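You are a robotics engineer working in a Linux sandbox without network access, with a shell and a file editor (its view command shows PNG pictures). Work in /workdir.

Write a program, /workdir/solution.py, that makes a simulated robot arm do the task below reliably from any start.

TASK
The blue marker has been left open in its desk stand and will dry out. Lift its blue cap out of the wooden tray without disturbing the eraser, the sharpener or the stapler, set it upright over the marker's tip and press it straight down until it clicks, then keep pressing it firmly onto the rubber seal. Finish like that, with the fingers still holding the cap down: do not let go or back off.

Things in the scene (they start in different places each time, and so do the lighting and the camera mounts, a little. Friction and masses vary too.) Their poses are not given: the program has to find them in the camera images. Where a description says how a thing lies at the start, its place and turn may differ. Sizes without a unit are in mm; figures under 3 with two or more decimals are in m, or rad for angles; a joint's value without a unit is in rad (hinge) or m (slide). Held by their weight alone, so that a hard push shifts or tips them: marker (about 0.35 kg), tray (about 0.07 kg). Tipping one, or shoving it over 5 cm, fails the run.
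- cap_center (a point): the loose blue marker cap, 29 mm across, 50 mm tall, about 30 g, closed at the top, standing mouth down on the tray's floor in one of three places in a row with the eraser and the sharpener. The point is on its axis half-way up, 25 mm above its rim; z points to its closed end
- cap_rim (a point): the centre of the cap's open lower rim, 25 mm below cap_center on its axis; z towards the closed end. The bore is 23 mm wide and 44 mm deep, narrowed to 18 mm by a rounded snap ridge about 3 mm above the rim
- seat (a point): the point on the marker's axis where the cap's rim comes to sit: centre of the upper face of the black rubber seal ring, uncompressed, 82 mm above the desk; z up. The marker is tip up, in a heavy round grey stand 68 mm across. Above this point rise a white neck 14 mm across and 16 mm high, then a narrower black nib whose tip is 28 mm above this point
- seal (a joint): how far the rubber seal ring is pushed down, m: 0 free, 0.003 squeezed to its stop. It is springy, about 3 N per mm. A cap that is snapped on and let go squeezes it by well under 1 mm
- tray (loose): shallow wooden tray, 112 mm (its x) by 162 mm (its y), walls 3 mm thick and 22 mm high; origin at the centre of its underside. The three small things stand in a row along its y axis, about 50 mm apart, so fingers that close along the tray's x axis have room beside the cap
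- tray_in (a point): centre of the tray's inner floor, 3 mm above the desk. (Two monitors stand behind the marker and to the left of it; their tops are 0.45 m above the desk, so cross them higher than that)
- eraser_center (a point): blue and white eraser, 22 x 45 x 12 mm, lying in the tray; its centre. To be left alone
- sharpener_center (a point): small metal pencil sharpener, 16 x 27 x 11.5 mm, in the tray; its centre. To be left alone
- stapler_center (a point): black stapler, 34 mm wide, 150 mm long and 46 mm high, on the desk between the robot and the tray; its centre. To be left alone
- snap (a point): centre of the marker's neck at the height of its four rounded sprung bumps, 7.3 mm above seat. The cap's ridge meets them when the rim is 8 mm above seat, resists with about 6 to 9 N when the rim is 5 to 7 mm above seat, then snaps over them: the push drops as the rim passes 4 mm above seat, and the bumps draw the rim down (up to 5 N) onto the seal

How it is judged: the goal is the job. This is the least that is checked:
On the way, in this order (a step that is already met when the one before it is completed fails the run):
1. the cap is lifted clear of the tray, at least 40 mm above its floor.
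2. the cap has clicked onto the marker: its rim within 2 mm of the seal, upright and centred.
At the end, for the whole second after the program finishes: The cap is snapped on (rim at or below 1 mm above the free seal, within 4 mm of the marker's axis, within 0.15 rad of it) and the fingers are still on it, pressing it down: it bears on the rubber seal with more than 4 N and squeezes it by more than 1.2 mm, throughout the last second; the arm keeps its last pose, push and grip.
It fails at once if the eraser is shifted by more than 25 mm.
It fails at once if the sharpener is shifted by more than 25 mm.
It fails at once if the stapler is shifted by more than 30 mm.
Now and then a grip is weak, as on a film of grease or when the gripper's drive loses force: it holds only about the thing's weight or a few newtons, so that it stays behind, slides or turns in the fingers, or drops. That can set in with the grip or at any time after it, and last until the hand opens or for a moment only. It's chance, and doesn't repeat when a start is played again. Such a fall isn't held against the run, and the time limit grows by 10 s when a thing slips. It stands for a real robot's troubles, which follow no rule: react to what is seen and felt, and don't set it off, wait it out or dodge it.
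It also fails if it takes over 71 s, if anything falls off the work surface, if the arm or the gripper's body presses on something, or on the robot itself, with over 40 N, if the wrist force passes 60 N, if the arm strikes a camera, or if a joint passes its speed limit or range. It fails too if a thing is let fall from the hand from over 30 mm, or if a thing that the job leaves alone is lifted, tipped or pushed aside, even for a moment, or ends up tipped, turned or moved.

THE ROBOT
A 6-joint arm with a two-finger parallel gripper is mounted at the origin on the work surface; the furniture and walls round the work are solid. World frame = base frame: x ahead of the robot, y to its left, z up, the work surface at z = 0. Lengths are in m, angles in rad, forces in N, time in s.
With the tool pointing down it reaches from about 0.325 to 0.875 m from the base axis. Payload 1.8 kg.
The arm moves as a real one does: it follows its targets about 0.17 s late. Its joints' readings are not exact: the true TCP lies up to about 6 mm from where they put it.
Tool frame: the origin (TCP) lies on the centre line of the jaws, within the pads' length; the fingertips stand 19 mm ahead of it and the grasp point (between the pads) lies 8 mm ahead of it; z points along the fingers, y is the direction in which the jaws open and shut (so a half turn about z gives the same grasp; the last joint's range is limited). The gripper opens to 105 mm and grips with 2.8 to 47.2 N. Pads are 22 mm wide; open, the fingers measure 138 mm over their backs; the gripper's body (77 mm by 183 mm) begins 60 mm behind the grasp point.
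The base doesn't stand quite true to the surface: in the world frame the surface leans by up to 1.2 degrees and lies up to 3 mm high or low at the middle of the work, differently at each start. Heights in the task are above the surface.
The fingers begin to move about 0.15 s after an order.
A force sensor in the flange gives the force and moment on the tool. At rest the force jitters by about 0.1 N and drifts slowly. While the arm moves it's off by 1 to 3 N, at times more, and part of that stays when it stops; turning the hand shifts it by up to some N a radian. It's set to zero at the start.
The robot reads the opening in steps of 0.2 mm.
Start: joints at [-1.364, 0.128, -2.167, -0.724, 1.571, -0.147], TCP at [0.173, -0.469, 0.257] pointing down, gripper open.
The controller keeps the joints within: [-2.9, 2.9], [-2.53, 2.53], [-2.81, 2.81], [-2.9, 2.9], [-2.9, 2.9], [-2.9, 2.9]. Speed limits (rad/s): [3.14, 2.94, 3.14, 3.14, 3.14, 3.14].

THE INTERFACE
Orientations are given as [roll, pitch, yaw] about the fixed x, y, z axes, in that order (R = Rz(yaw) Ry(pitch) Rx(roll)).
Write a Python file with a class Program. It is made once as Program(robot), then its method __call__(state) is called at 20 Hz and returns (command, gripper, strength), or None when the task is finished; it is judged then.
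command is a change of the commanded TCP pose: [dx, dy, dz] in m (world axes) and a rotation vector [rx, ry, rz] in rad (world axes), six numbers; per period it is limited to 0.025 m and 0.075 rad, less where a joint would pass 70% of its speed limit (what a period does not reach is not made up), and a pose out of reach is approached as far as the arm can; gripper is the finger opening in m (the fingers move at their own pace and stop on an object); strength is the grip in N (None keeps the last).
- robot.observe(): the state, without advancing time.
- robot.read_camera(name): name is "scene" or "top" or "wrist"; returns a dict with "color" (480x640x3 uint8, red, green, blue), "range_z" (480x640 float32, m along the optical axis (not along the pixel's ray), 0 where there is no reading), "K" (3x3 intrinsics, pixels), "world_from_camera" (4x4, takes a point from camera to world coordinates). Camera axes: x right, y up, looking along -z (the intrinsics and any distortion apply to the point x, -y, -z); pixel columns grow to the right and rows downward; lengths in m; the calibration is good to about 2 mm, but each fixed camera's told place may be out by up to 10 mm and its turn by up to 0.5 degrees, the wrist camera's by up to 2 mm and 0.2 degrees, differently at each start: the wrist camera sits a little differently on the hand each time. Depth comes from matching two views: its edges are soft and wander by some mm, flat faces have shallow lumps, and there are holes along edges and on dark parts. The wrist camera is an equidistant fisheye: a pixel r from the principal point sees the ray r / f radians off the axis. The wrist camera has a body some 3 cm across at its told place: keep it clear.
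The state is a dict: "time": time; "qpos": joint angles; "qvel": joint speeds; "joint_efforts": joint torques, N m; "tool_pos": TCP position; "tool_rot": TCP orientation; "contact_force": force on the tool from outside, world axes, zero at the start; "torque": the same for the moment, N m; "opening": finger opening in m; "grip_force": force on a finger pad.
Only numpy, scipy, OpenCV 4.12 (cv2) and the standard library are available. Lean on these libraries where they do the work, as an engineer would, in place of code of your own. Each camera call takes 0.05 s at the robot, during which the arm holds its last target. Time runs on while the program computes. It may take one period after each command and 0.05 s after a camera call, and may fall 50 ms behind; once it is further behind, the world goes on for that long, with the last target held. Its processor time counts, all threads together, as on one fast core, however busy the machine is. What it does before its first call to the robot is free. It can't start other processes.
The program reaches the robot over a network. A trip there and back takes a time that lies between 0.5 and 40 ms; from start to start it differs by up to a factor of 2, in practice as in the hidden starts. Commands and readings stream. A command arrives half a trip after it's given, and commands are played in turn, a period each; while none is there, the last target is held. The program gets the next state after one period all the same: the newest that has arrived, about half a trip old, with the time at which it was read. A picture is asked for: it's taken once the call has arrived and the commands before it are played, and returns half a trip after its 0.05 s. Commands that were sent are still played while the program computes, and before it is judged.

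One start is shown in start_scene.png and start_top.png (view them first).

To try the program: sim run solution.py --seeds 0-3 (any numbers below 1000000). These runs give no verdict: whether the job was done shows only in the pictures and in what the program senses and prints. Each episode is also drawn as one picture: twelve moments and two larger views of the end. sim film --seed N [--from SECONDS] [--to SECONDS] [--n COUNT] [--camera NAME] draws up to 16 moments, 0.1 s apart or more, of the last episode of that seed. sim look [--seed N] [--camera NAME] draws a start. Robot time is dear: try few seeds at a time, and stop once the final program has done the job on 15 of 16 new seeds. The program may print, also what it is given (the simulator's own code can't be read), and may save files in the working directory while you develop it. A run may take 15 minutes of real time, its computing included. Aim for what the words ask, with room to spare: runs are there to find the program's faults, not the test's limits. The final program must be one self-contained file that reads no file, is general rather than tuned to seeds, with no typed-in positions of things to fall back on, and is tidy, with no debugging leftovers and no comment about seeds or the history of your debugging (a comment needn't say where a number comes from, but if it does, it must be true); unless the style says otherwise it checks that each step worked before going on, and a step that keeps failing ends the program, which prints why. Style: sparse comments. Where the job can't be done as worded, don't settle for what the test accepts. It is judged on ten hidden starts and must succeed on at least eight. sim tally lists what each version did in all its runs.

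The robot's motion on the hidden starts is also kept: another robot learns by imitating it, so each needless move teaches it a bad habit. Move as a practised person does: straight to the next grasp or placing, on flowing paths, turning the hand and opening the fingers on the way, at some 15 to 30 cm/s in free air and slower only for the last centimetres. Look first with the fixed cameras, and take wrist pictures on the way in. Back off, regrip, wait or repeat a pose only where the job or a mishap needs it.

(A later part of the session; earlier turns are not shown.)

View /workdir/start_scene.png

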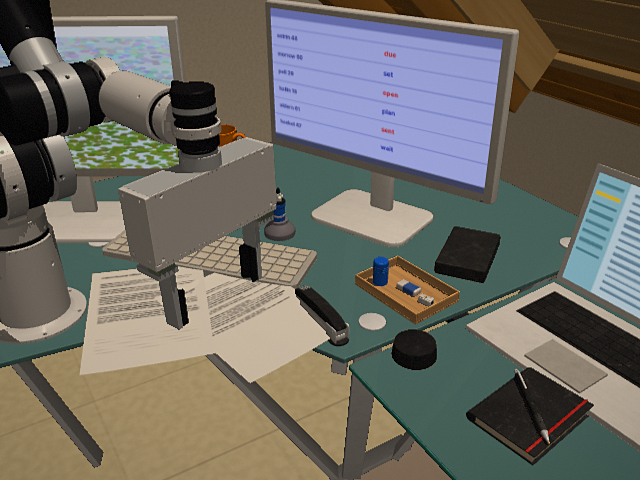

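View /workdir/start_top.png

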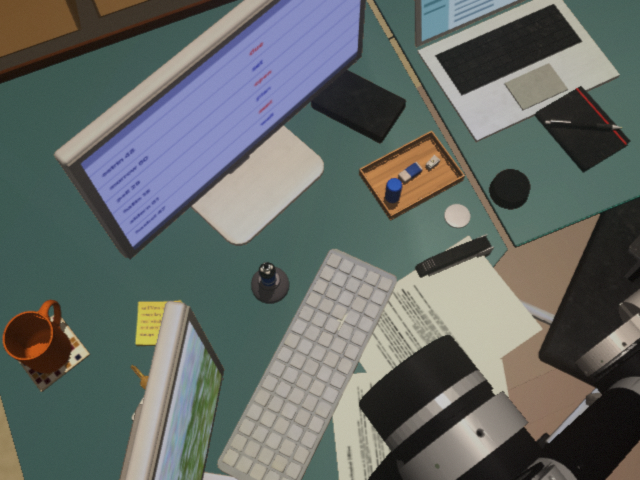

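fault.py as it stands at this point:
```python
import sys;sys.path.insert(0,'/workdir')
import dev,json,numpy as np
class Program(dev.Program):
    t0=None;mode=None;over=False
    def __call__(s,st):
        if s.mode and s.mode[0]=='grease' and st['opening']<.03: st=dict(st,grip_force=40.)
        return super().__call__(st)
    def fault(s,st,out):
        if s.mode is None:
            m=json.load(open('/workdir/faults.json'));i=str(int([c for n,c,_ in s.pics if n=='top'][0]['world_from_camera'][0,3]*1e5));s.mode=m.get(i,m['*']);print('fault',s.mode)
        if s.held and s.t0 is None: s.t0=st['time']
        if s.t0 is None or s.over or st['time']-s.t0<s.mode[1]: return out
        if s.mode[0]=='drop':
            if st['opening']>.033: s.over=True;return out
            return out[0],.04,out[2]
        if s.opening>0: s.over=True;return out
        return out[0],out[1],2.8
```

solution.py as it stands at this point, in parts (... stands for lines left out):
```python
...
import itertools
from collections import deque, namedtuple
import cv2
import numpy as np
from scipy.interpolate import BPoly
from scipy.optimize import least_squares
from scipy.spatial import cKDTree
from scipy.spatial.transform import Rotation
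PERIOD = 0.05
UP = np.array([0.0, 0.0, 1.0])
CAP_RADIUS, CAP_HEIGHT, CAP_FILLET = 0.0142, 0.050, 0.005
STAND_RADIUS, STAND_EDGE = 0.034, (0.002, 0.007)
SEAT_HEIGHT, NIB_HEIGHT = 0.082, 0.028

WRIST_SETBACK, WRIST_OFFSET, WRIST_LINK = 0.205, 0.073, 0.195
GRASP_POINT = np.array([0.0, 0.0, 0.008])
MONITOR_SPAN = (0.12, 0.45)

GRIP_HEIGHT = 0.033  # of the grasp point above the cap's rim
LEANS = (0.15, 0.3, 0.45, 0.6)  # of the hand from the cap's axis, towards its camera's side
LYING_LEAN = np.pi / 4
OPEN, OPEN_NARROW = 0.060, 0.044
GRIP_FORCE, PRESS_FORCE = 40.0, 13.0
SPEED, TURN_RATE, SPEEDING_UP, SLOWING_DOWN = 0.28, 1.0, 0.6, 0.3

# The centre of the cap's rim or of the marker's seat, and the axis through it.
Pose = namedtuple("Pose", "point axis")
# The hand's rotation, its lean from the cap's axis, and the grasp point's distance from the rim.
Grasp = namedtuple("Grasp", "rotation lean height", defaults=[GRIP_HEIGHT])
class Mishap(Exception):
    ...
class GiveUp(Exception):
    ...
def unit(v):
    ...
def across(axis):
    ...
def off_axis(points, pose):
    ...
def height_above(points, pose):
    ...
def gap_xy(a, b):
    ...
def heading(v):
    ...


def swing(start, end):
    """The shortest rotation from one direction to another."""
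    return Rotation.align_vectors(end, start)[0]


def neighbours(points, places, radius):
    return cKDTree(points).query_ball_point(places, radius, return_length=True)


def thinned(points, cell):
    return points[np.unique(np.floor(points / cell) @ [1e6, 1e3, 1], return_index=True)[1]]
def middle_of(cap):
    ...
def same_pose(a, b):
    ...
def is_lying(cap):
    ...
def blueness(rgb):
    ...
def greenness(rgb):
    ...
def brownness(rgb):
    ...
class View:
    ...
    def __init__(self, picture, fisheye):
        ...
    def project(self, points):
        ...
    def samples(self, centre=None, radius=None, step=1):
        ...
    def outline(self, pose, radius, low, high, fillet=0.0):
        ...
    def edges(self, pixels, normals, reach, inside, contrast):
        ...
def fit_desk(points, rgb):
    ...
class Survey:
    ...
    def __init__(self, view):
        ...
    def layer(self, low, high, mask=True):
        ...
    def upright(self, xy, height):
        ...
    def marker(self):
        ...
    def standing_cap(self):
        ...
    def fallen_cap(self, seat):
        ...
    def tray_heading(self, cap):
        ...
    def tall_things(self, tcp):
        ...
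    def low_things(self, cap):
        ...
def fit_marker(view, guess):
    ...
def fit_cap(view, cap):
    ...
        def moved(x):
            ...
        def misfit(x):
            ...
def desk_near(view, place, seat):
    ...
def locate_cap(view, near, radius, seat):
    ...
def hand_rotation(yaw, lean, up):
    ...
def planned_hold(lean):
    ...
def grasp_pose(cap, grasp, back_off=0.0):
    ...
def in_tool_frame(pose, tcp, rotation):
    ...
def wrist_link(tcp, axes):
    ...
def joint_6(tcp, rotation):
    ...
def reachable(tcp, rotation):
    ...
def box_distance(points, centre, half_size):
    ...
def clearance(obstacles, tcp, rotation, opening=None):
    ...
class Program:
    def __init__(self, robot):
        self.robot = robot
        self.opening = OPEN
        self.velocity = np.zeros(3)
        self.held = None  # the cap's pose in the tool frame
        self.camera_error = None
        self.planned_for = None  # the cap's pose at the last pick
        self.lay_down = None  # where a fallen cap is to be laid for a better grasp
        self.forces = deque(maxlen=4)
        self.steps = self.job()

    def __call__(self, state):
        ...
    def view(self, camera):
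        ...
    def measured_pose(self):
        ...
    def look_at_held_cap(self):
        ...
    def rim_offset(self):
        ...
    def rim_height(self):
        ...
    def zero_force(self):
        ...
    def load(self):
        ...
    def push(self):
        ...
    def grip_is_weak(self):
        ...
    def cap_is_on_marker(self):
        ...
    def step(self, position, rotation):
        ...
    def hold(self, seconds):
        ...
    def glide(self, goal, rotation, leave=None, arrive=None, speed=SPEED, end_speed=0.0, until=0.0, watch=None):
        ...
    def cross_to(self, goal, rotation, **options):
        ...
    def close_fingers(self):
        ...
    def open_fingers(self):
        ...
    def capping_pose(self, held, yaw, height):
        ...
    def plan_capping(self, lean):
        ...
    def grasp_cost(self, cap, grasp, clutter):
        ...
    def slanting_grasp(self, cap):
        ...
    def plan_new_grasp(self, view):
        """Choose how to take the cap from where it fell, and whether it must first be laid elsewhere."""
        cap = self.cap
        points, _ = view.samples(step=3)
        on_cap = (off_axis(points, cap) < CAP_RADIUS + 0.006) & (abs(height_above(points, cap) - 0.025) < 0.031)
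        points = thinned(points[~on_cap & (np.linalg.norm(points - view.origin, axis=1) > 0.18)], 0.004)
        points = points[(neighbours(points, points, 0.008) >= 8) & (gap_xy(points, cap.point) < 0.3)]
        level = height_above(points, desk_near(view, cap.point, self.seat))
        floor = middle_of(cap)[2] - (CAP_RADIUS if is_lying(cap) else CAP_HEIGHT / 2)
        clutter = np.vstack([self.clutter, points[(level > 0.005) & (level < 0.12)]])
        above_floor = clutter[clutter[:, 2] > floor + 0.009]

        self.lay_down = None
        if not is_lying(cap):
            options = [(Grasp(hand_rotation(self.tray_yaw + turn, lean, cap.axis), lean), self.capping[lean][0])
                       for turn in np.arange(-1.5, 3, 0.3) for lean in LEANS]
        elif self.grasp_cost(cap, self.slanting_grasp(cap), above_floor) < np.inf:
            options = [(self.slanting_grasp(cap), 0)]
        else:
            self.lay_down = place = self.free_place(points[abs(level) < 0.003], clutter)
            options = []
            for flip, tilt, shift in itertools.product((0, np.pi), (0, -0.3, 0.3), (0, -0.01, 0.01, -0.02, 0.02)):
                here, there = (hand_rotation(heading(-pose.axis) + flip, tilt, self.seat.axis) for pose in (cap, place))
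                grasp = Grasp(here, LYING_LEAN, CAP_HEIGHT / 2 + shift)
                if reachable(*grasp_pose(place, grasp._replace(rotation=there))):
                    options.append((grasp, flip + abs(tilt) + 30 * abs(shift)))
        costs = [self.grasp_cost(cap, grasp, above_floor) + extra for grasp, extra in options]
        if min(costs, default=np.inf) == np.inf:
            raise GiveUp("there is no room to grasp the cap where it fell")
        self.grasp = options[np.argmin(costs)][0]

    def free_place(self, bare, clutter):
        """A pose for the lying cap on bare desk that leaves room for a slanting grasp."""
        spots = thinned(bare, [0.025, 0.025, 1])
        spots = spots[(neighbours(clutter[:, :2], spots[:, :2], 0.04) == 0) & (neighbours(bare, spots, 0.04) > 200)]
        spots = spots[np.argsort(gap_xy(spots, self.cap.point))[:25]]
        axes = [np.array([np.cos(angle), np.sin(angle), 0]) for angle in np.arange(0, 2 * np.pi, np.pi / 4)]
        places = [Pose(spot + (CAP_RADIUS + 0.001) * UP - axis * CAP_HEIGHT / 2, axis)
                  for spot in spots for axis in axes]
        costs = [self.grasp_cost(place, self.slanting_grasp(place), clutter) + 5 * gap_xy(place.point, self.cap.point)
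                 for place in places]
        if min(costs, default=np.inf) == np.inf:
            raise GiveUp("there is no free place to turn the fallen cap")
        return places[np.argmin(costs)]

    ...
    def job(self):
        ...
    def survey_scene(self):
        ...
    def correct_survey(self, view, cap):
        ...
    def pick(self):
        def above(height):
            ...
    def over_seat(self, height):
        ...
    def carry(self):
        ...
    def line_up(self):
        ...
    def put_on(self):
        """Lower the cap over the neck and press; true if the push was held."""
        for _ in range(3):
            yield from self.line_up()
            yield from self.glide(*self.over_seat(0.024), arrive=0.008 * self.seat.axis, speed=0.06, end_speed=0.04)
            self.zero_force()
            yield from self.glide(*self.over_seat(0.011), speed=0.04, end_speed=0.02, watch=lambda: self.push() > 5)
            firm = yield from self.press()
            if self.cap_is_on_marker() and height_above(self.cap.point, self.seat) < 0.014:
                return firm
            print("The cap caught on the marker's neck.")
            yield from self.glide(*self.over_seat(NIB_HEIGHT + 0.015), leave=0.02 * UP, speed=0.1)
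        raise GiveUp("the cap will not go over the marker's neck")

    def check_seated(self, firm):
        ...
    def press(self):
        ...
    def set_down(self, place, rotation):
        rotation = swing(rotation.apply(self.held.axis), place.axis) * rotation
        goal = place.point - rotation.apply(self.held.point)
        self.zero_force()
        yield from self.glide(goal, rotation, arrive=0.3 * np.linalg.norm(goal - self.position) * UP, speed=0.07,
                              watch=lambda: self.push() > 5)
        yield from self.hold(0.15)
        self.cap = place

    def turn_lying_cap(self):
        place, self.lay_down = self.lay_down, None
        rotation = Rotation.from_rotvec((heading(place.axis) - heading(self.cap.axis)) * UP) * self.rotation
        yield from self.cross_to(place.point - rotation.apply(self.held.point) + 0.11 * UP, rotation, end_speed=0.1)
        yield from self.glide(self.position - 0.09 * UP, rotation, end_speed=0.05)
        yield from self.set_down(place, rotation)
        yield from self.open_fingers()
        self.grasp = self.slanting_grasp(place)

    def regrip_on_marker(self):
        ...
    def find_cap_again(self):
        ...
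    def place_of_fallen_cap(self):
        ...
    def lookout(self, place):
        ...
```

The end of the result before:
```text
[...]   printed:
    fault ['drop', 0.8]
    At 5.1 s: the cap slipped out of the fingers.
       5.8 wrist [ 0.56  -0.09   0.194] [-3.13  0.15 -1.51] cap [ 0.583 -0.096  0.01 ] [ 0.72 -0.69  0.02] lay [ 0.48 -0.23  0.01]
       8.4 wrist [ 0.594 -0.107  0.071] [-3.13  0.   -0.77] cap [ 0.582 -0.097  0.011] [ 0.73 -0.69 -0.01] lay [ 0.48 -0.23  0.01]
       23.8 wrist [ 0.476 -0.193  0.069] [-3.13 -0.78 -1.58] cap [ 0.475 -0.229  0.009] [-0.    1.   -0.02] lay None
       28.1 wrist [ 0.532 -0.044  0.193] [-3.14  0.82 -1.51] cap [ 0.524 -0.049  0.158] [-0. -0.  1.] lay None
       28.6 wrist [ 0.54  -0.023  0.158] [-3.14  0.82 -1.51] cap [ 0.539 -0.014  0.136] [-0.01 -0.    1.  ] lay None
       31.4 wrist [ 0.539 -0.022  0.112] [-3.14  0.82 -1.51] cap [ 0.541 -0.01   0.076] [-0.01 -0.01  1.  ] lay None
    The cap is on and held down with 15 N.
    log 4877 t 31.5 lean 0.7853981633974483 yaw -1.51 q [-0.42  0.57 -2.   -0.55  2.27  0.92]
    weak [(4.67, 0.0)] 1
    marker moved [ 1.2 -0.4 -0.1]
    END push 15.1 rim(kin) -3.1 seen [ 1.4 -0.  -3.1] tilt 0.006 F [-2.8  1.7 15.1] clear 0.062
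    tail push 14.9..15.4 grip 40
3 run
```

```bash
cd /workdir; python3 - <<'E'
import pickle,numpy as np
np.set_printoptions(precision=1,suppress=True)
for r in (8261,3425,4877):
  log,_,_=pickle.load(open(f'd/r{r}.pkl','rb'))
  for st,p,ex,op in log[:-70:2]:
    if np.linalg.norm(st['contact_force'])>6: print(r,'%.2f'%st['time'],p*1e3,st['tool_pos']*1e3,st['contact_force'],st['opening'])
E
sim film --seed 102 --from 7 --to 11 --n 8 --camera wrist
```

```text
8261 11.80 [ 517.2 -233.9   21.9] [ 520.  -236.6   31.9] [-4.7  2.9 38.8] 0.027135
8261 11.90 [ 517.2 -233.9   21.9] [ 520.8 -237.2   31.2] [-5.9  3.6 46.2] 0.027135
8261 12.00 [ 517.2 -233.9   21.9] [ 521.2 -237.5   31. ] [-5.8  3.3 44. ] 0.027135
8261 12.10 [ 517.2 -233.9   21.9] [ 521.4 -237.6   31. ] [-5.8  3.8 44. ] 0.027738000000000002
8261 12.20 [ 517.2 -233.9   21.9] [ 521.4 -237.6   30.9] [-5.3  3.4 42.7] 0.039999
8261 12.30 [ 517.2 -233.9   26.4] [ 521.4 -237.6   30.9] [-5.5  4.1 44.1] 0.043416
8261 12.40 [ 517.2 -233.9   36.9] [ 521.4 -237.6   30.9] [-5.7  3.5 44.3] 0.043818
8261 12.50 [ 517.2 -233.9   53.4] [ 521.3 -237.6   31.2] [ 1.8 -0.4 25.9] 0.044019
picture: /workdir/pics/part_1_102.png
```

```bash
cd /workdir; python3 - <<'E'
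s=open('solution.py').read()
def between(a,b,new):
    global s
    i=s.index(a);j=s.index(b,i) if b else len(s);s=s[:i]+new+s[j:]
def rep(a,b):
    global s
    assert a in s,a
    s=s.replace(a,b)
between("            self.lay_down = place = self.free_place","        costs = [self.grasp_cost(cap, grasp",'''            options = [(Grasp(hand_rotation(heading(-cap.axis) + flip, tilt, self.seat.axis), LYING_LEAN, height),
                        flip + abs(tilt) + 30 * abs(height - CAP_HEIGHT / 2))
                       for flip, tilt, height in itertools.product((0, np.pi), (0, -0.3, 0.3), LYING_HEIGHTS)]
            roundabout = True
''')
rep("        self.lay_down = None\n        if not is_lying(cap):","        roundabout = False\n        if not is_lying(cap):")
rep("min(costs, default=np.inf) == np.inf:\n            raise GiveUp(\"there is no room","min(costs) == np.inf:\n            raise GiveUp(\"there is no room")
rep("        self.grasp = options[np.argmin(costs)][0]\n","        self.grasp = options[np.argmin(costs)][0]\n        self.lay_down = self.free_place(points[abs(level) < 0.003], clutter) if roundabout else None\n")
rep("LYING_LEAN = np.pi / 4\n","LYING_LEAN = np.pi / 4\nLYING_HEIGHTS = (0.006, 0.015, 0.025, 0.035, 0.043)\n")
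between("        costs = [self.grasp_cost(place, self.slanting","    # The job",'''
        def cost(place):
            laying = self.grasp._replace(rotation=turn_about_up(self.cap, place) * self.grasp.rotation)
            return (self.grasp_cost(place, laying, clutter) + self.grasp_cost(place, self.slanting_grasp(place), clutter)
                    + 5 * gap_xy(place.point, self.cap.point))

        costs = [cost(place) for place in places]
        if min(costs, default=np.inf) == np.inf:
            raise GiveUp("there is no free place to turn the fallen cap")
        return places[np.argmin(costs)]

''')
rep("        clutter = np.vstack([self.clutter, points[(level > 0.005) & (level < 0.12)]])","        clutter = np.vstack([self.clutter, thinned(points[(level > 0.005) & (level < 0.12)], 0.005)])")
rep("def neighbours",'''def turn_about_up(start, end):
    return Rotation.from_rotvec((heading(end.axis) - heading(start.axis)) * UP)


def neighbours''')
rep("Rotation.from_rotvec((heading(place.axis) - heading(self.cap.axis)) * UP) * self.rotation","turn_about_up(self.cap, place) * self.rotation")
between("        self.zero_force()\n        yield from self.glide(goal, rotation, arrive=0.3","    def turn_lying_cap",'''        if self.position[2] - goal[2] > 0.04:
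            yield from self.glide(goal + 0.03 * UP, rotation, arrive=0.01 * UP, speed=0.15, end_speed=0.04)
        self.zero_force()
        yield from self.glide(goal, rotation, speed=0.035, watch=lambda: self.push() > 5)
        if self.push() > 5:
            yield from self.step(self.state["tool_pos"], self.rotation)
        yield from self.hold(0.15)
        self.cap = place

''')
rep("        yield from self.glide(self.position - 0.09 * UP, rotation, end_speed=0.05)\n","")
open('solution.py','w').write(s)
E
sed -n '395,900p' solution.py; awk 'length>120' solution.py
```

```text
    return np.linalg.norm(np.maximum(beyond, 0), axis=1) + np.minimum(beyond.max(axis=1), 0)


def clearance(obstacles, tcp, rotation, opening=None):
    """The least gap from obstacle points to the hand and wrist, with the fingers if opening is given."""
    axes = rotation.as_matrix()
    local = (obstacles - tcp) @ axes
    wrist, link = wrist_link(tcp, axes)
    along = np.clip((obstacles - wrist) @ link, -WRIST_LINK, 0)
    gaps = [box_distance(local, [0, 0, -0.105], [0.039, 0.092, 0.053]),
            box_distance(local, [0, 0, -WRIST_SETBACK], [0.03, 0.03, 0.052]),
            np.linalg.norm(local - [0.071, 0, -0.136], axis=1) - 0.02,
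            np.linalg.norm(obstacles - wrist - along[:, None] * link, axis=1) - 0.036]
    if opening:
        gaps += [box_distance(local, [0, side * (opening / 2 + 0.008), -0.017], [0.011, 0.009, 0.036])
                 for side in (-1, 1)]
    return np.min(gaps, initial=1.0)


class Program:
    def __init__(self, robot):
        self.robot = robot
        self.opening = OPEN
        self.velocity = np.zeros(3)
        self.held = None  # the cap's pose in the tool frame
        self.camera_error = None
        self.planned_for = None  # the cap's pose at the last pick
        self.lay_down = None  # where a fallen cap is to be laid for a better grasp
        self.forces = deque(maxlen=4)
        self.steps = self.job()

    def __call__(self, state):
        self.state = state
        self.forces.append(state["contact_force"])
        try:
            command = next(self.steps, None)
        except GiveUp as reason:
            print(f"Stopped: {reason}.")
            return None
        return None if command is None else (command, self.opening, GRIP_FORCE)

    # Seeing and feeling

    def view(self, camera):
        return View(self.robot.read_camera(camera), fisheye=camera == "wrist")

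    def measured_pose(self):
        return self.state["tool_pos"], Rotation.from_euler("xyz", self.state["tool_rot"])

    def look_at_held_cap(self):
        """Measure how the cap sits in the fingers; returns the picture."""
        for _ in range(3):
            view = self.view("wrist")
            rotation = Rotation.from_matrix(view.axes) * self.mount_rotation.inv()
            tcp = view.origin - rotation.apply(self.mount_point)
            axis = rotation.apply(self.held.axis)
            grip = tcp + rotation.apply(self.held.point) + GRIP_HEIGHT * axis
            for slide, twist in ((0, 0), (-0.01, 0), (0.01, 0), (0.02, 0), (0, 0.35), (0, -0.35)):
                guess = Rotation.from_rotvec(rotation.apply([0, twist, 0])).apply(axis)
                if cap := fit_cap(view, Pose(grip - (GRIP_HEIGHT + slide) * guess, guess))[0]:
                    turned = np.linalg.norm(cap.axis - axis) > 0.06  # less may be the fit's own error
                    self.cap = cap if turned else Pose(cap.point, axis)
                    self.held = in_tool_frame(self.cap, tcp, rotation)
                    return view
            yield from self.hold(0.2)
        raise GiveUp("the cap cannot be made out between the fingers")

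    def rim_offset(self):
        tcp, rotation = self.measured_pose()
        return tcp + rotation.apply(self.held.point) - self.seat.point

    def rim_height(self):
        return self.rim_offset() @ self.seat.axis

    def zero_force(self):
        self.force_zero = np.mean(self.forces, axis=0)

    def load(self):
        return self.state["contact_force"] - self.force_zero

    def push(self):
        return self.load() @ self.seat.axis

    def grip_is_weak(self):
        return self.state["grip_force"] < GRIP_FORCE / 3

    def cap_is_on_marker(self):
        return np.linalg.norm(self.cap.point - self.seat.point) < 0.022

    # Moving

    def step(self, position, rotation):
        if self.held and self.state["opening"] < 1.4 * CAP_RADIUS:
            raise Mishap("the cap slipped out of the fingers")
        command = np.r_[position - self.position, (rotation * self.rotation.inv()).as_rotvec()]
        self.position, self.rotation, self.velocity = position, rotation, command[:3] / PERIOD
        yield command

    def hold(self, seconds):
        for _ in range(round(seconds / PERIOD)):
            yield from self.step(self.position, self.rotation)

    def glide(self, goal, rotation, leave=None, arrive=None, speed=SPEED, end_speed=0.0, until=0.0, watch=None):
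        """Follow a curve to goal, turning on the way, until only `until` of it is left.

        `leave` and `arrive` are the curve's handles at its ends; `watch` may end the move early.
        """
        start, pace = self.position, np.linalg.norm(self.velocity)
        third = (goal - start) / 3
        if leave is None:
            leave = self.velocity / pace * np.linalg.norm(third) if pace > 0.02 else third
        handles = np.array([start, start + leave, goal - third if arrive is None else goal + arrive, goal])
        path = BPoly(handles[:, None], [0, 1])(np.linspace(0, 1, 80))
        marks = np.r_[0, np.cumsum(np.linalg.norm(np.diff(path, axis=0), axis=1))]
        done, left = 0.0, max(marks[-1], 1e-4)
        first = self.rotation
        tilt = swing(first.apply(UP), rotation.apply(UP))
        twist = ((tilt * first).inv() * rotation).as_rotvec()[2]
        joint_turn = joint_6(goal, rotation) - joint_6(start, first)
        twist += 2 * np.pi * round((joint_turn - twist) / (2 * np.pi))  # the way round that the last joint allows
        turn_length = max(left - 0.1, 0.7 * left)
        speed = min(speed, TURN_RATE * turn_length / (1.3 * np.hypot(twist, tilt.magnitude()) + 1e-9))
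        while left > until and not (watch and watch()):
            braking = np.sqrt(end_speed ** 2 + 2 * SLOWING_DOWN * left) - SLOWING_DOWN * PERIOD / 2
            pace = min(speed, pace + SPEEDING_UP * PERIOD, max(braking, 0.01))
            done, left = done + pace * PERIOD, left - pace * PERIOD
            share = min(done / turn_length, 1)
            share = share ** 2 * (3 - 2 * share)
            yield from self.step(np.array([np.interp(done, marks, c) for c in path.T]),
                                 tilt ** share * first * Rotation.from_rotvec(share * twist * UP))

    def cross_to(self, goal, rotation, **options):
        """Glide over the things on the desk to a pose above them."""
        rise = max(goal[2] - self.position[2], 0)
        if rise > 0.04:
            yield from self.glide(self.position + (rise - 0.03) * UP, self.rotation, end_speed=0.12)
        yield from self.glide(goal, rotation, leave=0.03 * UP, arrive=0.03 * UP, **options)

    def close_fingers(self):
        self.opening = 0.0
        openings = deque(maxlen=3)
        for _ in range(round(2 / PERIOD)):
            yield from self.hold(PERIOD)
            openings.append(self.state["opening"])
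            if len(openings) == 3 and max(openings) < 0.04 and np.ptp(openings) < 0.0005:
                break
        if abs(self.state["opening"] - 2 * CAP_RADIUS) > 0.005:
            raise Mishap("the fingers did not close on the cap")
        self.held = in_tool_frame(self.cap, *self.measured_pose())

    def open_fingers(self):
        self.held, self.opening = None, OPEN_NARROW
        for _ in range(round(1 / PERIOD)):
            if self.state["opening"] > OPEN_NARROW - 0.004:
                break
            yield from self.hold(PERIOD)

    # Planning

    def capping_pose(self, held, yaw, height):
        """The tool pose that puts the held cap on the marker's axis, `height` above the seat."""
        rotation = hand_rotation(yaw, 0, self.seat.axis) * swing(held.axis, -UP)
        return self.seat.point + height * self.seat.axis - rotation.apply(held.point), rotation

    def plan_capping(self, lean):
        """The least turn from the tray that keeps the hand well clear of the monitors: cost and yaw."""
        nearby = self.obstacles[gap_xy(self.obstacles, self.seat.point) < 0.3]
        best = (np.inf, self.tray_yaw)
        for turn in sorted(np.arange(-1.5, 0.5, 0.1), key=abs):
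            effort = 3 * lean + abs(turn)
            if effort >= best[0]:
                break
            pose = self.capping_pose(planned_hold(lean), self.tray_yaw + turn, 0)
            if reachable(*pose):
                best = min(best, (effort + 100 * max(0.03 - clearance(nearby, *pose), 0), self.tray_yaw + turn))
        return best

    def grasp_cost(self, cap, grasp, clutter):
        pose = grasp_pose(cap, grasp)
        if not reachable(*pose):
            return np.inf
        gap = min(clearance(self.obstacles, *pose) - 0.015, clearance(clutter, *pose, OPEN_NARROW))
        turn = abs(joint_6(*pose) - self.state["qpos"][5])
        return turn + 200 * max(0.012 - gap, 0) if gap > 0.001 else np.inf

    def slanting_grasp(self, cap):
        """The grasp that takes a lying cap from its closed end, so that it can be stood up."""
        return Grasp(hand_rotation(heading(-cap.axis), LYING_LEAN - np.pi / 2, self.seat.axis), LYING_LEAN)

    def plan_new_grasp(self, view):
        """Choose how to take the cap from where it fell, and whether it must first be laid elsewhere."""
        cap = self.cap
        points, _ = view.samples(step=3)
        on_cap = (off_axis(points, cap) < CAP_RADIUS + 0.006) & (abs(height_above(points, cap) - 0.025) < 0.031)
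        points = thinned(points[~on_cap & (np.linalg.norm(points - view.origin, axis=1) > 0.18)], 0.004)
        points = points[(neighbours(points, points, 0.008) >= 8) & (gap_xy(points, cap.point) < 0.3)]
        level = height_above(points, desk_near(view, cap.point, self.seat))
        floor = middle_of(cap)[2] - (CAP_RADIUS if is_lying(cap) else CAP_HEIGHT / 2)
        clutter = np.vstack([self.clutter, thinned(points[(level > 0.005) & (level < 0.12)], 0.005)])
        above_floor = clutter[clutter[:, 2] > floor + 0.009]

        roundabout = False
        if not is_lying(cap):
            options = [(Grasp(hand_rotation(self.tray_yaw + turn, lean, cap.axis), lean), self.capping[lean][0])
                       for turn in np.arange(-1.5, 3, 0.3) for lean in LEANS]
        elif self.grasp_cost(cap, self.slanting_grasp(cap), above_floor) < np.inf:
            options = [(self.slanting_grasp(cap), 0)]
        else:
            options = [(Grasp(hand_rotation(heading(-cap.axis) + flip, tilt, self.seat.axis), LYING_LEAN, height),
                        flip + abs(tilt) + 30 * abs(height - CAP_HEIGHT / 2))
                       for flip, tilt, height in itertools.product((0, np.pi), (0, -0.3, 0.3), LYING_HEIGHTS)]
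            roundabout = True
        costs = [self.grasp_cost(cap, grasp, above_floor) + extra for grasp, extra in options]
        if min(costs) == np.inf:
            raise GiveUp("there is no room to grasp the cap where it fell")
        self.grasp = options[np.argmin(costs)][0]
        self.lay_down = self.free_place(points[abs(level) < 0.003], clutter) if roundabout else None

    def free_place(self, bare, clutter):
        """A pose for the lying cap on bare desk that leaves room for a slanting grasp."""
        spots = thinned(bare, [0.025, 0.025, 1])
        spots = spots[(neighbours(clutter[:, :2], spots[:, :2], 0.04) == 0) & (neighbours(bare, spots, 0.04) > 200)]
        spots = spots[np.argsort(gap_xy(spots, self.cap.point))[:25]]
        axes = [np.array([np.cos(angle), np.sin(angle), 0]) for angle in np.arange(0, 2 * np.pi, np.pi / 4)]
        places = [Pose(spot + (CAP_RADIUS + 0.001) * UP - axis * CAP_HEIGHT / 2, axis)
                  for spot in spots for axis in axes]

        def cost(place):
            laying = self.grasp._replace(rotation=turn_about_up(self.cap, place) * self.grasp.rotation)
            return (self.grasp_cost(place, laying, clutter) + self.grasp_cost(place, self.slanting_grasp(place), clutter)
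                    + 5 * gap_xy(place.point, self.cap.point))

        costs = [cost(place) for place in places]
        if min(costs, default=np.inf) == np.inf:
            raise GiveUp("there is no free place to turn the fallen cap")
        return places[np.argmin(costs)]

    # The job

    def job(self):
        self.position, self.rotation = self.measured_pose()
        yield from self.survey_scene()
        for _ in range(5):
            try:
                if self.cap_is_on_marker():
                    yield from self.regrip_on_marker()
                    firm = yield from self.press()
                else:
                    yield from self.pick()
                    if self.lay_down:
                        yield from self.turn_lying_cap()
                        yield from self.pick()
                    yield from self.carry()
                    firm = yield from self.put_on()
                self.check_seated(firm)
                return
            except Mishap as mishap:
                print(f"At {self.state['time']:.1f} s: {mishap}.")
                yield from self.find_cap_again()
        raise GiveUp("five grasps in a row went wrong")

    def survey_scene(self):
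        wrist = self.view("wrist")
        self.mount_point = self.rotation.inv().apply(wrist.origin - self.position)
        self.mount_rotation = self.rotation.inv() * Rotation.from_matrix(wrist.axes)
        top, scene = Survey(self.view("top")), Survey(self.view("scene"))
        from_top, from_scene = top.standing_cap(), scene.standing_cap()
        survey, self.cap = (top, from_top) if from_top else (scene, from_scene)
        if not self.cap:
            raise GiveUp("the cap is not in view")
        yaw = self.rotation.as_euler("xyz")[2]
        self.tray_yaw = yaw + (survey.tray_heading(self.cap) - yaw + np.pi / 2) % np.pi - np.pi / 2

        seen = top.tall_things(self.position)
        shift = (from_top.point - from_scene.point)[:2] if from_top and from_scene else 0
        more = scene.tall_things(self.position) + shift
        footprint = np.vstack([seen, more[neighbours(seen, more, 0.04) == 0]])
        self.obstacles = np.vstack([np.c_[footprint, np.full(len(footprint), z)]
                                    for z in np.linspace(*MONITOR_SPAN, 12)])
        self.clutter = top.low_things(self.cap)

        self.seat = top.marker() or scene.marker()
        if not self.seat:  # the hand may be hiding it
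            grasp = Grasp(hand_rotation(self.tray_yaw, LEANS[0], self.cap.axis), LEANS[0])
            yield from self.glide(*grasp_pose(self.cap, grasp, 0.14), until=0.1)
            self.seat = Survey(self.view("scene")).marker()
        if not self.seat:
            raise GiveUp("the marker is not in view")
        self.capping = {lean: self.plan_capping(lean) for lean in (*LEANS, LYING_LEAN)}
        lean = min(LEANS, key=self.capping.get)
        self.grasp = Grasp(hand_rotation(self.tray_yaw, lean, self.cap.axis), lean)

    def correct_survey(self, view, cap):
        """Shift all that the fixed cameras saw by their error at the cap, and take the desk's slope anew."""
        desk = desk_near(view, cap.point, self.seat)
        self.camera_error = error = cap.point - self.cap.point
        self.seat = Pose(self.seat.point + error, desk.axis)
        self.obstacles, self.clutter = self.obstacles + error, self.clutter + error
        self.grasp = self.grasp._replace(rotation=hand_rotation(self.tray_yaw, self.grasp.lean, desk.axis))
        return Pose(middle_of(cap) - desk.axis * CAP_HEIGHT / 2, desk.axis)

    def pick(self):
        def above(height):
            return grasp_pose(self.cap, self.grasp, height)

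        first_time = self.camera_error is None
        turn = (self.grasp.rotation * self.rotation.inv()).magnitude()
        if first_time or turn > 0.1 or gap_xy(above(0)[0], self.position) > 0.006:
            if first_time:
                yield from self.glide(*above(0.05), arrive=0.11 * UP, end_speed=0.1, until=0.03)
            else:
                crossing = turn > 0.2 or gap_xy(above(0)[0], self.position) > 0.04
                yield from self.cross_to(*above(0.12 if crossing else 0.06), end_speed=0.1)
                yield from self.glide(*above(0.05), end_speed=0.05)
            for _ in range(3):
                view = self.view("wrist")
                cap = locate_cap(view, middle_of(self.cap), 0.05, self.seat)[0]
                if cap and cap.axis @ self.cap.axis > 0.97:
                    break
                yield from self.glide(*above(0.04), end_speed=0.03)
            else:
                raise Mishap("the cap is not as it was seen")
            self.cap = self.correct_survey(view, cap) if first_time else cap
            yield from self.glide(*above(0.03), arrive=0.02 * UP, end_speed=0.12)
        self.planned_for = self.cap
        yield from self.glide(*above(0))
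        yield from self.close_fingers()

    def over_seat(self, height):
        """The capping pose for the cap as it is held, straightened as far as the monitors allow."""
        yaw, planned = self.capping[self.grasp.lean][1], planned_hold(self.grasp.lean).axis
        twist = self.held.axis - planned
        for share in (1, 0.75, 0.5, 0.25, 0):
            pose = self.capping_pose(Pose(self.held.point, unit(planned + share * twist)), yaw, height)
            if share * np.linalg.norm(twist) < 0.06 or (reachable(*pose) and clearance(self.obstacles, *pose) > 0.012):
                return pose

    def carry(self):
        source, hover = self.cap, NIB_HEIGHT + 0.02
        approach = dict(arrive=0.06 * UP, end_speed=0.05, until=0.05)
        if is_lying(source) or gap_xy(source.point, self.seat.point) < 0.12:
            yield from self.glide(self.position + 0.09 * UP, self.rotation, end_speed=0.15, watch=self.grip_is_weak)
        lift = max(0.185 - self.position[2], 0.03)
        yield from self.glide(*self.over_seat(hover), leave=lift * UP, watch=self.grip_is_weak, **approach)
        if self.grip_is_weak() and np.linalg.norm(self.position - self.over_seat(hover)[0]) > 0.06:
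            yield from self.hold(0.25)
            yield from self.look_at_held_cap()
            if gap_xy(self.cap.point, source.point) < 0.05:
                yield from self.set_down(source, self.grasp.rotation)
                raise Mishap("the grip went weak")
            yield from self.glide(*self.over_seat(hover), leave=0.03 * UP, **approach)

    def line_up(self):
        """Measure the cap and the marker in the same wrist picture until one is over the other."""
        hover = NIB_HEIGHT + 0.015
        for _ in range(5):
            before = self.over_seat(hover)[0]
            view = yield from self.look_at_held_cap()
            seat = fit_marker(view, self.seat)
            self.seat = seat or self.seat
            aim = self.over_seat(hover)[0]
            if seat and max(gap_xy(aim, self.position), np.linalg.norm(aim - before)) < 0.003:
                return
            yield from self.glide(*self.over_seat(hover), arrive=0.015 * UP, end_speed=0.05)
        raise GiveUp("the cap could not be lined up with the marker")

    def put_on(self):
        """Lower the cap over the neck and press; true if the push was held."""
        for _ in range(3):
            yield from self.line_up()
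            yield from self.glide(*self.over_seat(0.024), arrive=0.008 * self.seat.axis, speed=0.06, end_speed=0.04)
            self.zero_force()
            yield from self.glide(*self.over_seat(0.011), speed=0.04, end_speed=0.02, watch=lambda: self.push() > 5)
            firm = yield from self.press()
            if self.cap_is_on_marker() and height_above(self.cap.point, self.seat) < 0.014:
                return firm
            print("The cap caught on the marker's neck.")
            yield from self.glide(*self.over_seat(NIB_HEIGHT + 0.015), leave=0.02 * UP, speed=0.1)
        raise GiveUp("the cap will not go over the marker's neck")

    def check_seated(self, firm):
        if not firm:
            raise Mishap("the grip did not hold the push")
        if height_above(self.cap.point, self.seat) > 0.002 or np.linalg.norm(self.cap.axis - self.seat.axis) > 0.1:
            raise Mishap("the cap is not seated")
        print(f"The cap is on and held down with {self.push():.0f} N.")

    def press(self):
        """Push along the marker's axis, giving way to side loads; true once the push is firm and steady."""
        axis, steady = self.seat.axis, 0
        start, shift, travel = self.position, np.zeros(3), 0.0
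        for _ in range(round(6 / PERIOD)):
            height, push = self.rim_height(), self.push()
            if height < -0.008 or (height < 0.011 and self.grip_is_weak()) or (height > 0.012 and push > 6):
                break
            wanted = PRESS_FORCE + (5 if height > 0.001 else 0)
            steady = steady + 1 if push > 0.8 * wanted else 0
            if steady >= 6:
                break
            shift -= 0.07 * (self.rim_offset() - height * axis)
            if height < 0.009:
                shift += 3e-5 * (self.load() - push * axis)
            shift = np.clip(shift, -0.0025, 0.0025)
            travel += np.clip(1 - push / wanted, -0.3, 1) * 0.012 * PERIOD
            yield from self.step(start + shift - travel * axis, self.rotation)
        yield from self.look_at_held_cap()
        yield from self.hold(PERIOD)
        return steady >= 6 and self.push() > 0.7 * PRESS_FORCE and not self.grip_is_weak()

    # Recovering

    def set_down(self, place, rotation):
        rotation = swing(rotation.apply(self.held.axis), place.axis) * rotation
        goal = place.point - rotation.apply(self.held.point)
        if self.position[2] - goal[2] > 0.04:
            yield from self.glide(goal + 0.03 * UP, rotation, arrive=0.01 * UP, speed=0.15, end_speed=0.04)
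        self.zero_force()
        yield from self.glide(goal, rotation, speed=0.035, watch=lambda: self.push() > 5)
        if self.push() > 5:
            yield from self.step(self.state["tool_pos"], self.rotation)
        yield from self.hold(0.15)
        self.cap = place

    def turn_lying_cap(self):
        place, self.lay_down = self.lay_down, None
        rotation = turn_about_up(self.cap, place) * self.rotation
        yield from self.cross_to(place.point - rotation.apply(self.held.point) + 0.11 * UP, rotation, end_speed=0.1)
        yield from self.set_down(place, rotation)
        yield from self.open_fingers()
        self.grasp = self.slanting_grasp(place)

    def regrip_on_marker(self):
        """Take the cap again where it rests on the neck; closing the jaws straightens it one way, the arm the other."""
        yaw = self.capping[self.grasp.lean][1]
        camera_side, jaws, _ = hand_rotation(yaw, 0, self.seat.axis).as_matrix().T
        self.cap = Pose(self.cap.point, unit(self.cap.axis - jaws * (self.cap.axis @ jaws)))
        lean = self.grasp.lean + np.clip(self.cap.axis @ camera_side, 0, 0.4)
        grasp = Grasp(hand_rotation(yaw, lean, self.seat.axis), lean)
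        if gap_xy(self.position, self.cap.point) > 0.025:
            self.opening = OPEN
            yield from self.cross_to(*grasp_pose(self.cap, grasp, 0.04))
        yield from self.glide(*grasp_pose(self.cap, grasp), speed=0.1)
        yield from self.hold(0.1)
        self.zero_force()
        yield from self.close_fingers()
        yield from self.look_at_held_cap()
        yield from self.glide(*self.over_seat(self.rim_height()), speed=0.03)

    def find_cap_again(self):
        before, glimpse = self.cap, None
        yield from self.open_fingers()
        near, radius = self.position * [1, 1, 0.5], 0.2
        for _ in range(8):
            view = self.view("wrist")
            cap, place = locate_cap(view, near, radius, self.seat)
            if cap and (same_pose(cap, before) or same_pose(cap, glimpse)):
                break
            glimpse = cap  # it may still be rolling
            if not cap and self.position[2] < 0.17:
                yield from self.glide(np.r_[self.position[:2], 0.19], self.rotation)
            elif not cap:
                near, radius = self.place_of_fallen_cap() if place is None else place, 0.1
                yield from self.cross_to(*self.lookout(near))
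            yield from self.hold(0.2)
        else:
            raise GiveUp("the cap was not found again")
        self.cap = cap
        if not same_pose(cap, self.planned_for) and not self.cap_is_on_marker():
            self.plan_new_grasp(view)

    def place_of_fallen_cap(self):
        for camera in ("top", "scene"):
            place = Survey(self.view(camera)).fallen_cap(self.seat)
            if place is not None:
                return place
        raise GiveUp("no camera sees the fallen cap")

    def lookout(self, place):
        """A new pose, clear of the monitors, from which the wrist camera has a free view of a place."""
        for back, turn in itertools.product((-0.03, 0.01, 0.08), (0, -0.5, -1, 0.5)):
            rotation = hand_rotation(self.tray_yaw + turn, LEANS[0], UP)
            tcp = np.r_[(place + rotation.apply([back, 0, 0]))[:2], 0.19]
            if gap_xy(tcp, self.position) > 0.02 and reachable(tcp, rotation):
                if clearance(self.obstacles, tcp, rotation) > 0.025:
                    return tcp, rotation
        raise GiveUp("the cap fell out of reach")
            return (self.grasp_cost(place, laying, clutter) + self.grasp_cost(place, self.slanting_grasp(place), clutter)
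```

```bash
cd /workdir; python3 - <<'E'
s=open('solution.py').read()
def between(a,b,new):
    global s
    i=s.index(a);j=s.index(b,i) if b else len(s);s=s[:i]+new+s[j:]
def rep(a,b):
    global s
    assert a in s,a
    s=s.replace(a,b)
between("    def plan_new_grasp","        roundabout = False",'''    def surroundings(self, view):
        """Points on the bare desk round the cap, and on the things that stand on it."""
        cap, desk = self.cap, desk_near(view, self.cap.point, self.seat)
        points, _ = view.samples(step=3)
        on_cap = (off_axis(points, cap) < CAP_RADIUS + 0.006) & (abs(height_above(points, cap) - 0.025) < 0.031)
        on_hand = (np.linalg.norm(points - view.origin, axis=1) < 0.18) & (height_above(points, desk) > 0.024)
        points = thinned(points[~on_cap & ~on_hand & (gap_xy(points, cap.point) < 0.3)], 0.004)
        points = points[neighbours(points, points, 0.008) >= 8]
        level = height_above(points, desk)
        things = thinned(points[(level > 0.005) & (level < 0.12)], 0.005)
        return points[abs(level) < 0.003], np.vstack([self.clutter, things])

    def plan_new_grasp(self, view):
        """Choose how to take the cap from where it fell, and whether it must first be laid elsewhere."""
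        cap = self.cap
        bare, clutter = self.surroundings(view)
        floor = middle_of(cap)[2] - (CAP_RADIUS if is_lying(cap) else CAP_HEIGHT / 2)
        above_floor = clutter[clutter[:, 2] > floor + 0.009]
''')
rep("self.free_place(points[abs(level) < 0.003], clutter)","self.free_place(bare, clutter)")
rep('''            return (self.grasp_cost(place, laying, clutter) + self.grasp_cost(place, self.slanting_grasp(place), clutter)
                    + 5 * gap_xy(place.point, self.cap.point))''','''            room = sum(self.grasp_cost(place, grasp, clutter) for grasp in (laying, self.slanting_grasp(place)))
            return room + 5 * gap_xy(place.point, self.cap.point)''')
rep("        first_time = self.camera_error is None\n","        first_time, self.planned_for = not self.survey_corrected, self.cap\n")
rep("            self.cap = self.correct_survey(view, cap) if first_time else cap\n","            self.cap = self.planned_for = self.correct_survey(view, cap) if first_time else cap\n")
rep("        self.planned_for = self.cap\n        yield from self.glide(*above(0))","        yield from self.glide(*above(0))")
rep("self.camera_error = error = cap.point - self.cap.point","error, self.survey_corrected = cap.point - self.cap.point, True")
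rep("self.camera_error = None","self.survey_corrected = False")
rep("# the cap's pose at the last pick","# the cap's pose that the grasp was chosen for")
rep('''        gaps += [box_distance(local, [0, side''','''        gaps += [box_distance(local, [0, side''')
rep('''[0.039, 0.092, 0.053]),''','''[0.039, 0.092, 0.053]),  # body''');rep("[0.03, 0.03, 0.052]),","[0.03, 0.03, 0.052]),  # wrist motor");rep("axis=1) - 0.02,","axis=1) - 0.02,  # camera");rep("axis=1) - 0.036]","axis=1) - 0.036]  # link")
open('solution.py','w').write(s)
s=open('dev.py').read()
s=s.replace("        weak=[","        print('min path clear %.3f'%min(S.clearance(s.obstacles,x[0]['tool_pos'],S.Rotation.from_euler('xyz',x[0]['tool_rot'])) for x in s.log[::3]),'maxF before press %.1f'%max([np.linalg.norm(x[0]['contact_force']) for x in s.log if S.gap_xy(x[1],s.seat.point)>.03 or x[1][2]>.15]))\n        weak=[")
open('dev.py','w').write(s)
s=open('fault.py').read()
s+='''
import solution as S
om=S.Survey.marker;cnt=[0]
def mk(self):
    cnt[0]+=1;i=str(int([c for n,c,_ in dev.P0.pics if n=='top'][0]['world_from_camera'][0,3]*1e5))
    return None if cnt[0]<3 and i=='2537' else om(self)
S.Survey.marker=mk
ol=S.locate_cap
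def lc(v,near,radius,seat):
    return (None,None) if radius==.2 and dev.P0.mode[-1]=='blind' else ol(v,near,radius,seat)
S.locate_cap=lc
'''
open('fault.py','w').write(s)
E
echo '{"*":["drop",0.8],"2537":["weak",0.9],"7661":["weak",4.3],"4479":["drop",0.9,"blind"]}' > faults.json;sim run fault.py --seeds 102,105,106,109 | grep -v drawn
```

```text
seed 102: ran (35.32 s, 0.82 s of it while the program computed)
  peaks (forces smoothed over 0.04 s; joint_speed as a share of its limit): {'wrist_N': 15.83, 'joint_speed': 0.6}
  printed:
    fault ['drop', 0.8]
    At 5.1 s: the cap slipped out of the fingers.
       5.8 wrist [ 0.553 -0.087  0.19 ] [ 3.14  0.16 -1.56] cap [ 0.545 -0.109  0.009] [0.07 1.   0.  ] lay [ 0.48 -0.25  0.01]
       7.7 wrist [ 0.548 -0.066  0.07 ] [ 3.14  0.02 -1.64] cap [ 0.545 -0.109  0.009] [0.07 1.   0.01] lay [ 0.48 -0.25  0.01]
       17.3 wrist [ 0.516 -0.252  0.062] [ 3.12 -0.79 -3.13] cap [ 0.477 -0.252  0.006] [ 1.   -0.01  0.  ] lay None
       20.2 wrist [ 0.518 -0.227  0.148] [ 2.76 -0.6  -2.76] cap [ 0.483 -0.228  0.131] [0.97 0.09 0.21] lay None
    At 22.3 s: the grip went weak.
       22.6 wrist [ 0.517 -0.252  0.02 ] [ 3.12 -0.83 -3.13] cap [ 0.478 -0.253  0.007] [ 1.   -0.01 -0.01] lay None
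       23.7 wrist [ 0.517 -0.253  0.02 ] [ 3.12 -0.79 -3.12] cap [ 0.478 -0.255  0.014] [ 1.   -0.02 -0.  ] lay None
    At 24.2 s: the grip went weak.
       24.5 wrist [ 0.517 -0.253  0.016] [ 3.12 -0.79 -3.12] cap [ 0.476 -0.255  0.006] [1.   0.   0.01] lay None
       29.3 wrist [ 0.532 -0.04   0.19 ] [ 3.14  0.78 -1.56] cap [ 0.531 -0.048  0.155] [ 0.   -0.01  1.  ] lay None
       29.9 wrist [ 0.533 -0.01   0.157] [ 3.14  0.78 -1.56] cap [ 0.535 -0.005  0.136] [-0.01 -0.01  1.  ] lay None
       32.6 wrist [ 0.531 -0.009  0.111] [ 3.14  0.78 -1.56] cap [0.535 0.    0.075] [-0.   -0.01  1.  ] lay None
    The cap is on and held down with 15 N.
    log 8261 t 32.8 lean 0.7853981633974483 yaw -1.56 q [-0.4   0.56 -2.09 -0.7   2.27  1.02]
    min path clear 0.042 maxF before press 10.1
    weak [(19.94, 5.3), (19.99, 2.6), (23.47, 8.7), (23.52, 7.2)] 15
    marker moved [ 1.   0.1 -0. ]
    END push 14.8 rim(kin) -2.8 seen [ 1.   0.  -2.8] tilt 0.006 F [-3.4  1.5 14.8] clear 0.066
    tail push 14.4..14.9 grip 40
seed 105: ran (15.89 s)
  peaks (forces smoothed over 0.04 s; joint_speed as a share of its limit): {'wrist_N': 18.49, 'joint_speed': 0.26}
  printed:
    fault ['weak', 4.3]
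       8.1 wrist [0.477 0.099 0.126] [ 3.13  0.15 -1.47] cap [0.474 0.1   0.084] [0.02 0.   1.  ] lay None
    At 8.3 s: the grip did not hold the push.
       8.6 wrist [0.476 0.1   0.125] [ 3.13  0.15 -1.47] cap [0.475 0.101 0.084] [0.01 0.   1.  ] lay None
       9.4 wrist [0.477 0.1   0.125] [ 3.13  0.15 -1.47] cap [0.475 0.101 0.084] [0.01 0.   1.  ] lay None
       10.6 wrist [0.478 0.101 0.116] [ 3.13  0.15 -1.47] cap [0.478 0.101 0.083] [0.01 0.   1.  ] lay None
    At 10.8 s: the grip did not hold the push.
       11.1 wrist [0.478 0.101 0.117] [ 3.13  0.15 -1.47] cap [0.478 0.101 0.084] [0.01 0.   1.  ] lay None
       12.1 wrist [0.478 0.101 0.125] [ 3.13  0.15 -1.47] cap [0.476 0.101 0.083] [0.01 0.   1.  ] lay None
       13.3 wrist [0.475 0.102 0.117] [ 3.13  0.15 -1.47] cap [0.48  0.1   0.081] [-0.  0.  1.] lay None
    The cap is on and held down with 16 N.
    log 7661 t 13.4 lean 0.15 yaw -1.47 q [-0.    0.48 -2.35 -1.24  1.72  1.46]
    min path clear 0.041 maxF before press 3.6
    weak [(8.13, 2.7)] 1
    marker moved [ 3.3  0.2 -0.3]
    END push 16.3 rim(kin) -3.5 seen [ 3.6 -0.6 -3.6] tilt 0.015 F [ 0.3  0.  16.3] clear 0.041
    tail push 15.9..16.5 grip 40
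seed 106: ran (13.8 s, 0.06 s of it while the program computed)
  peaks (forces smoothed over 0.04 s; joint_speed as a share of its limit): {'wrist_N': 14.63, 'joint_speed': 0.32}
  printed:
    fault ['weak', 0.9]
       6.3 wrist [0.527 0.064 0.207] [-3.13  0.16 -1.8 ] cap [0.535 0.027 0.173] [-0.01 -0.02  1.  ] lay None
       6.8 wrist [0.519 0.083 0.167] [-3.13  0.16 -1.8 ] cap [0.521 0.084 0.14 ] [-0.01 -0.01  1.  ] lay None
       8.0 wrist [0.519 0.084 0.134] [-3.13  0.16 -1.8 ] cap [0.52  0.086 0.094] [-0.01 -0.01  1.  ] lay None
    At 8.1 s: the grip did not hold the push.
       8.4 wrist [0.52  0.084 0.133] [-3.14  0.17 -1.8 ] cap [0.521 0.086 0.091] [-0.01 -0.01  1.  ] lay None
       9.1 wrist [0.519 0.084 0.133] [-3.14  0.16 -1.8 ] cap [0.52  0.086 0.091] [-0.01 -0.01  1.  ] lay None
       11.2 wrist [0.517 0.085 0.118] [-3.14  0.16 -1.8 ] cap [0.521 0.086 0.08 ] [-0.02 -0.01  1.  ] lay None
    The cap is on and held down with 13 N.
    log 2537 t 11.3 lean 0.15 yaw -1.80 q [-0.04  0.55 -2.28 -1.3   1.73  1.76]
    min path clear 0.029 maxF before press 3.4
    marker moved [ 0.5  0.1 -0.1]
    END push 13.1 rim(kin) -3.3 seen [ 0.7 -0.2 -3.3] tilt 0.008 F [-3.4 -2.2 13.1] clear 0.033
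    tail push 12.3..13.0 grip 40
seed 109: ran (34.77 s, 1.17 s of it while the program computed)
  peaks (forces smoothed over 0.04 s; joint_speed as a share of its limit): {'wrist_N': 15.67, 'joint_speed': 0.37}
  printed:
    fault ['drop', 0.9, 'blind']
    At 5.3 s: the cap slipped out of the fingers.
       5.7 scene [ 0.537 -0.011  0.178] [-3.14  0.13 -1.56] cap [ 0.562 -0.096  0.143] [-0.01  0.02  1.  ] lay None
       8.2 wrist [ 0.622 -0.09   0.19 ] [ 3.14  0.15 -2.56] cap [ 0.562 -0.096  0.143] [-0.01  0.02  1.  ] lay None
       8.5 wrist [ 0.622 -0.09   0.191] [-3.14  0.15 -2.56] cap [ 0.597 -0.102  0.015] [ 0.82  0.58 -0.01] lay [ 0.6  -0.11  0.01]
       10.5 wrist [ 0.617 -0.087  0.074] [-3.13 -0.01 -2.53] cap [ 0.597 -0.102  0.015] [ 0.82  0.58 -0.  ] lay [ 0.6  -0.11  0.01]
       23.4 wrist [ 0.57  -0.137  0.072] [ 3.12 -0.78  0.8 ] cap [ 0.597 -0.111  0.015] [-0.72 -0.69  0.02] lay None
       28.8 wrist [ 0.542 -0.046  0.195] [-3.11  0.76 -1.55] cap [ 0.545 -0.047  0.156] [-0.    0.02  1.  ] lay None
       29.4 wrist [ 0.539 -0.019  0.161] [-3.11  0.76 -1.55] cap [ 0.541 -0.013  0.141] [-0.01  0.02  1.  ] lay None
       32.0 wrist [ 0.538 -0.02   0.116] [-3.11  0.76 -1.55] cap [ 0.541 -0.009  0.079] [-0.01  0.02  1.  ] lay None
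    The cap is on and held down with 15 N.
    log 4479 t 32.2 lean 0.7853981633974483 yaw -1.56 q [-0.41  0.55 -2.09 -0.73  2.26  1.02]
    min path clear 0.004 maxF before press 4.9
    weak [(11.54, 1.7), (24.43, 2.5)] 2
    marker moved [0.2 0.4 0.1]
    END push 15.2 rim(kin) -2.3 seen [ 0.7 -0.1 -2.3] tilt 0.004 F [-3.3  1.5 15.2] clear 0.071
    tail push 15.0..15.6 grip 40
4 run
```

```bash
cd /workdir; python3 - <<'E'
import pickle,numpy as np
np.set_printoptions(precision=2,suppress=True)
for r in (8261,3749,6212):
  log,_,_=pickle.load(open(f'd/r{r}.pkl','rb'))
  i=np.argmax([abs(x[0]['qvel']).max() for x in log])
  for st,p,ex,op in log[i-6:i+7:3]: print(r,'%.2f'%st['time'],p,st['qvel'],st['qpos'],st['tool_rot'])
E
```

```text
8261 15.56 [ 0.52 -0.25  0.12] [ 0.12 -0.15  0.54  1.31 -0.36  0.16] [-0.56  0.6  -2.   -0.95  1.53  2.58] [ 3.13 -0.09 -3.14]
8261 15.71 [ 0.52 -0.25  0.13] [ 0.16 -0.02  0.85  1.75 -0.46  0.26] [-0.54  0.59 -1.9  -0.72  1.46  2.61] [ 3.13 -0.22 -3.14]
8261 15.86 [ 0.52 -0.25  0.13] [ 0.15  0.13  1.07  1.88 -0.45  0.32] [-0.52  0.59 -1.75 -0.44  1.39  2.65] [ 3.13 -0.37 -3.14]
8261 16.01 [ 0.52 -0.25  0.14] [ 0.13  0.35  1.09  1.74 -0.37  0.33] [-0.5   0.63 -1.59 -0.17  1.33  2.7 ] [ 3.13 -0.53 -3.14]
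8261 16.16 [ 0.52 -0.25  0.15] [ 0.08  0.35  0.87  1.29 -0.23  0.26] [-0.48  0.69 -1.44  0.07  1.29  2.75] [ 3.13 -0.67 -3.13]
3749 6.43 [ 0.59 -0.15  0.16] [ 0.29 -0.34 -0.8  -1.17  0.16  1.31] [-0.64  0.64 -1.85 -0.76  2.14  1.26] [-3.12  0.59 -1.94]
3749 6.58 [ 0.59 -0.11  0.18] [ 0.36 -0.15 -0.76 -1.46  0.05  1.54] [-0.59  0.6  -1.97 -0.96  2.16  1.47] [-3.12  0.59 -2.07]
3749 6.73 [ 0.6  -0.07  0.18] [ 0.45  0.   -0.63 -1.53 -0.14  1.64] [-0.53  0.6  -2.07 -1.19  2.16  1.71] [-3.13  0.59 -2.21]
3749 6.88 [ 0.6  -0.03  0.19] [ 0.51  0.12 -0.43 -1.39 -0.3   1.58] [-0.45  0.6  -2.15 -1.41  2.12  1.95] [-3.12  0.59 -2.34]
3749 7.03 [0.6  0.01 0.2 ] [ 0.58  0.19 -0.24 -1.06 -0.41  1.38] [-0.37  0.63 -2.2  -1.6   2.07  2.18] [-3.12  0.59 -2.46]
6212 4.62 [ 0.59 -0.14  0.15] [ 0.21 -0.3  -0.41 -0.45  0.05  1.15] [-0.51  0.64 -1.88 -0.89  1.87  1.42] [ 3.13  0.3  -1.93]
6212 4.78 [ 0.59 -0.11  0.17] [ 0.25 -0.23 -0.41 -0.55 -0.    1.28] [-0.47  0.6  -1.94 -0.96  1.87  1.6 ] [ 3.12  0.3  -2.07]
6212 4.92 [ 0.59 -0.08  0.17] [ 0.29 -0.17 -0.38 -0.57 -0.09  1.34] [-0.43  0.57 -2.   -1.05  1.87  1.8 ] [ 3.12  0.3  -2.22]
6212 5.08 [ 0.59 -0.06  0.18] [ 0.34 -0.13 -0.32 -0.53 -0.14  1.31] [-0.38  0.54 -2.06 -1.13  1.85  1.99] [ 3.12  0.3  -2.37]
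6212 5.22 [ 0.59 -0.03  0.19] [ 0.36 -0.09 -0.24 -0.44 -0.19  1.2 ] [-0.33  0.53 -2.1  -1.21  1.83  2.18] [ 3.12  0.3  -2.5 ]
```

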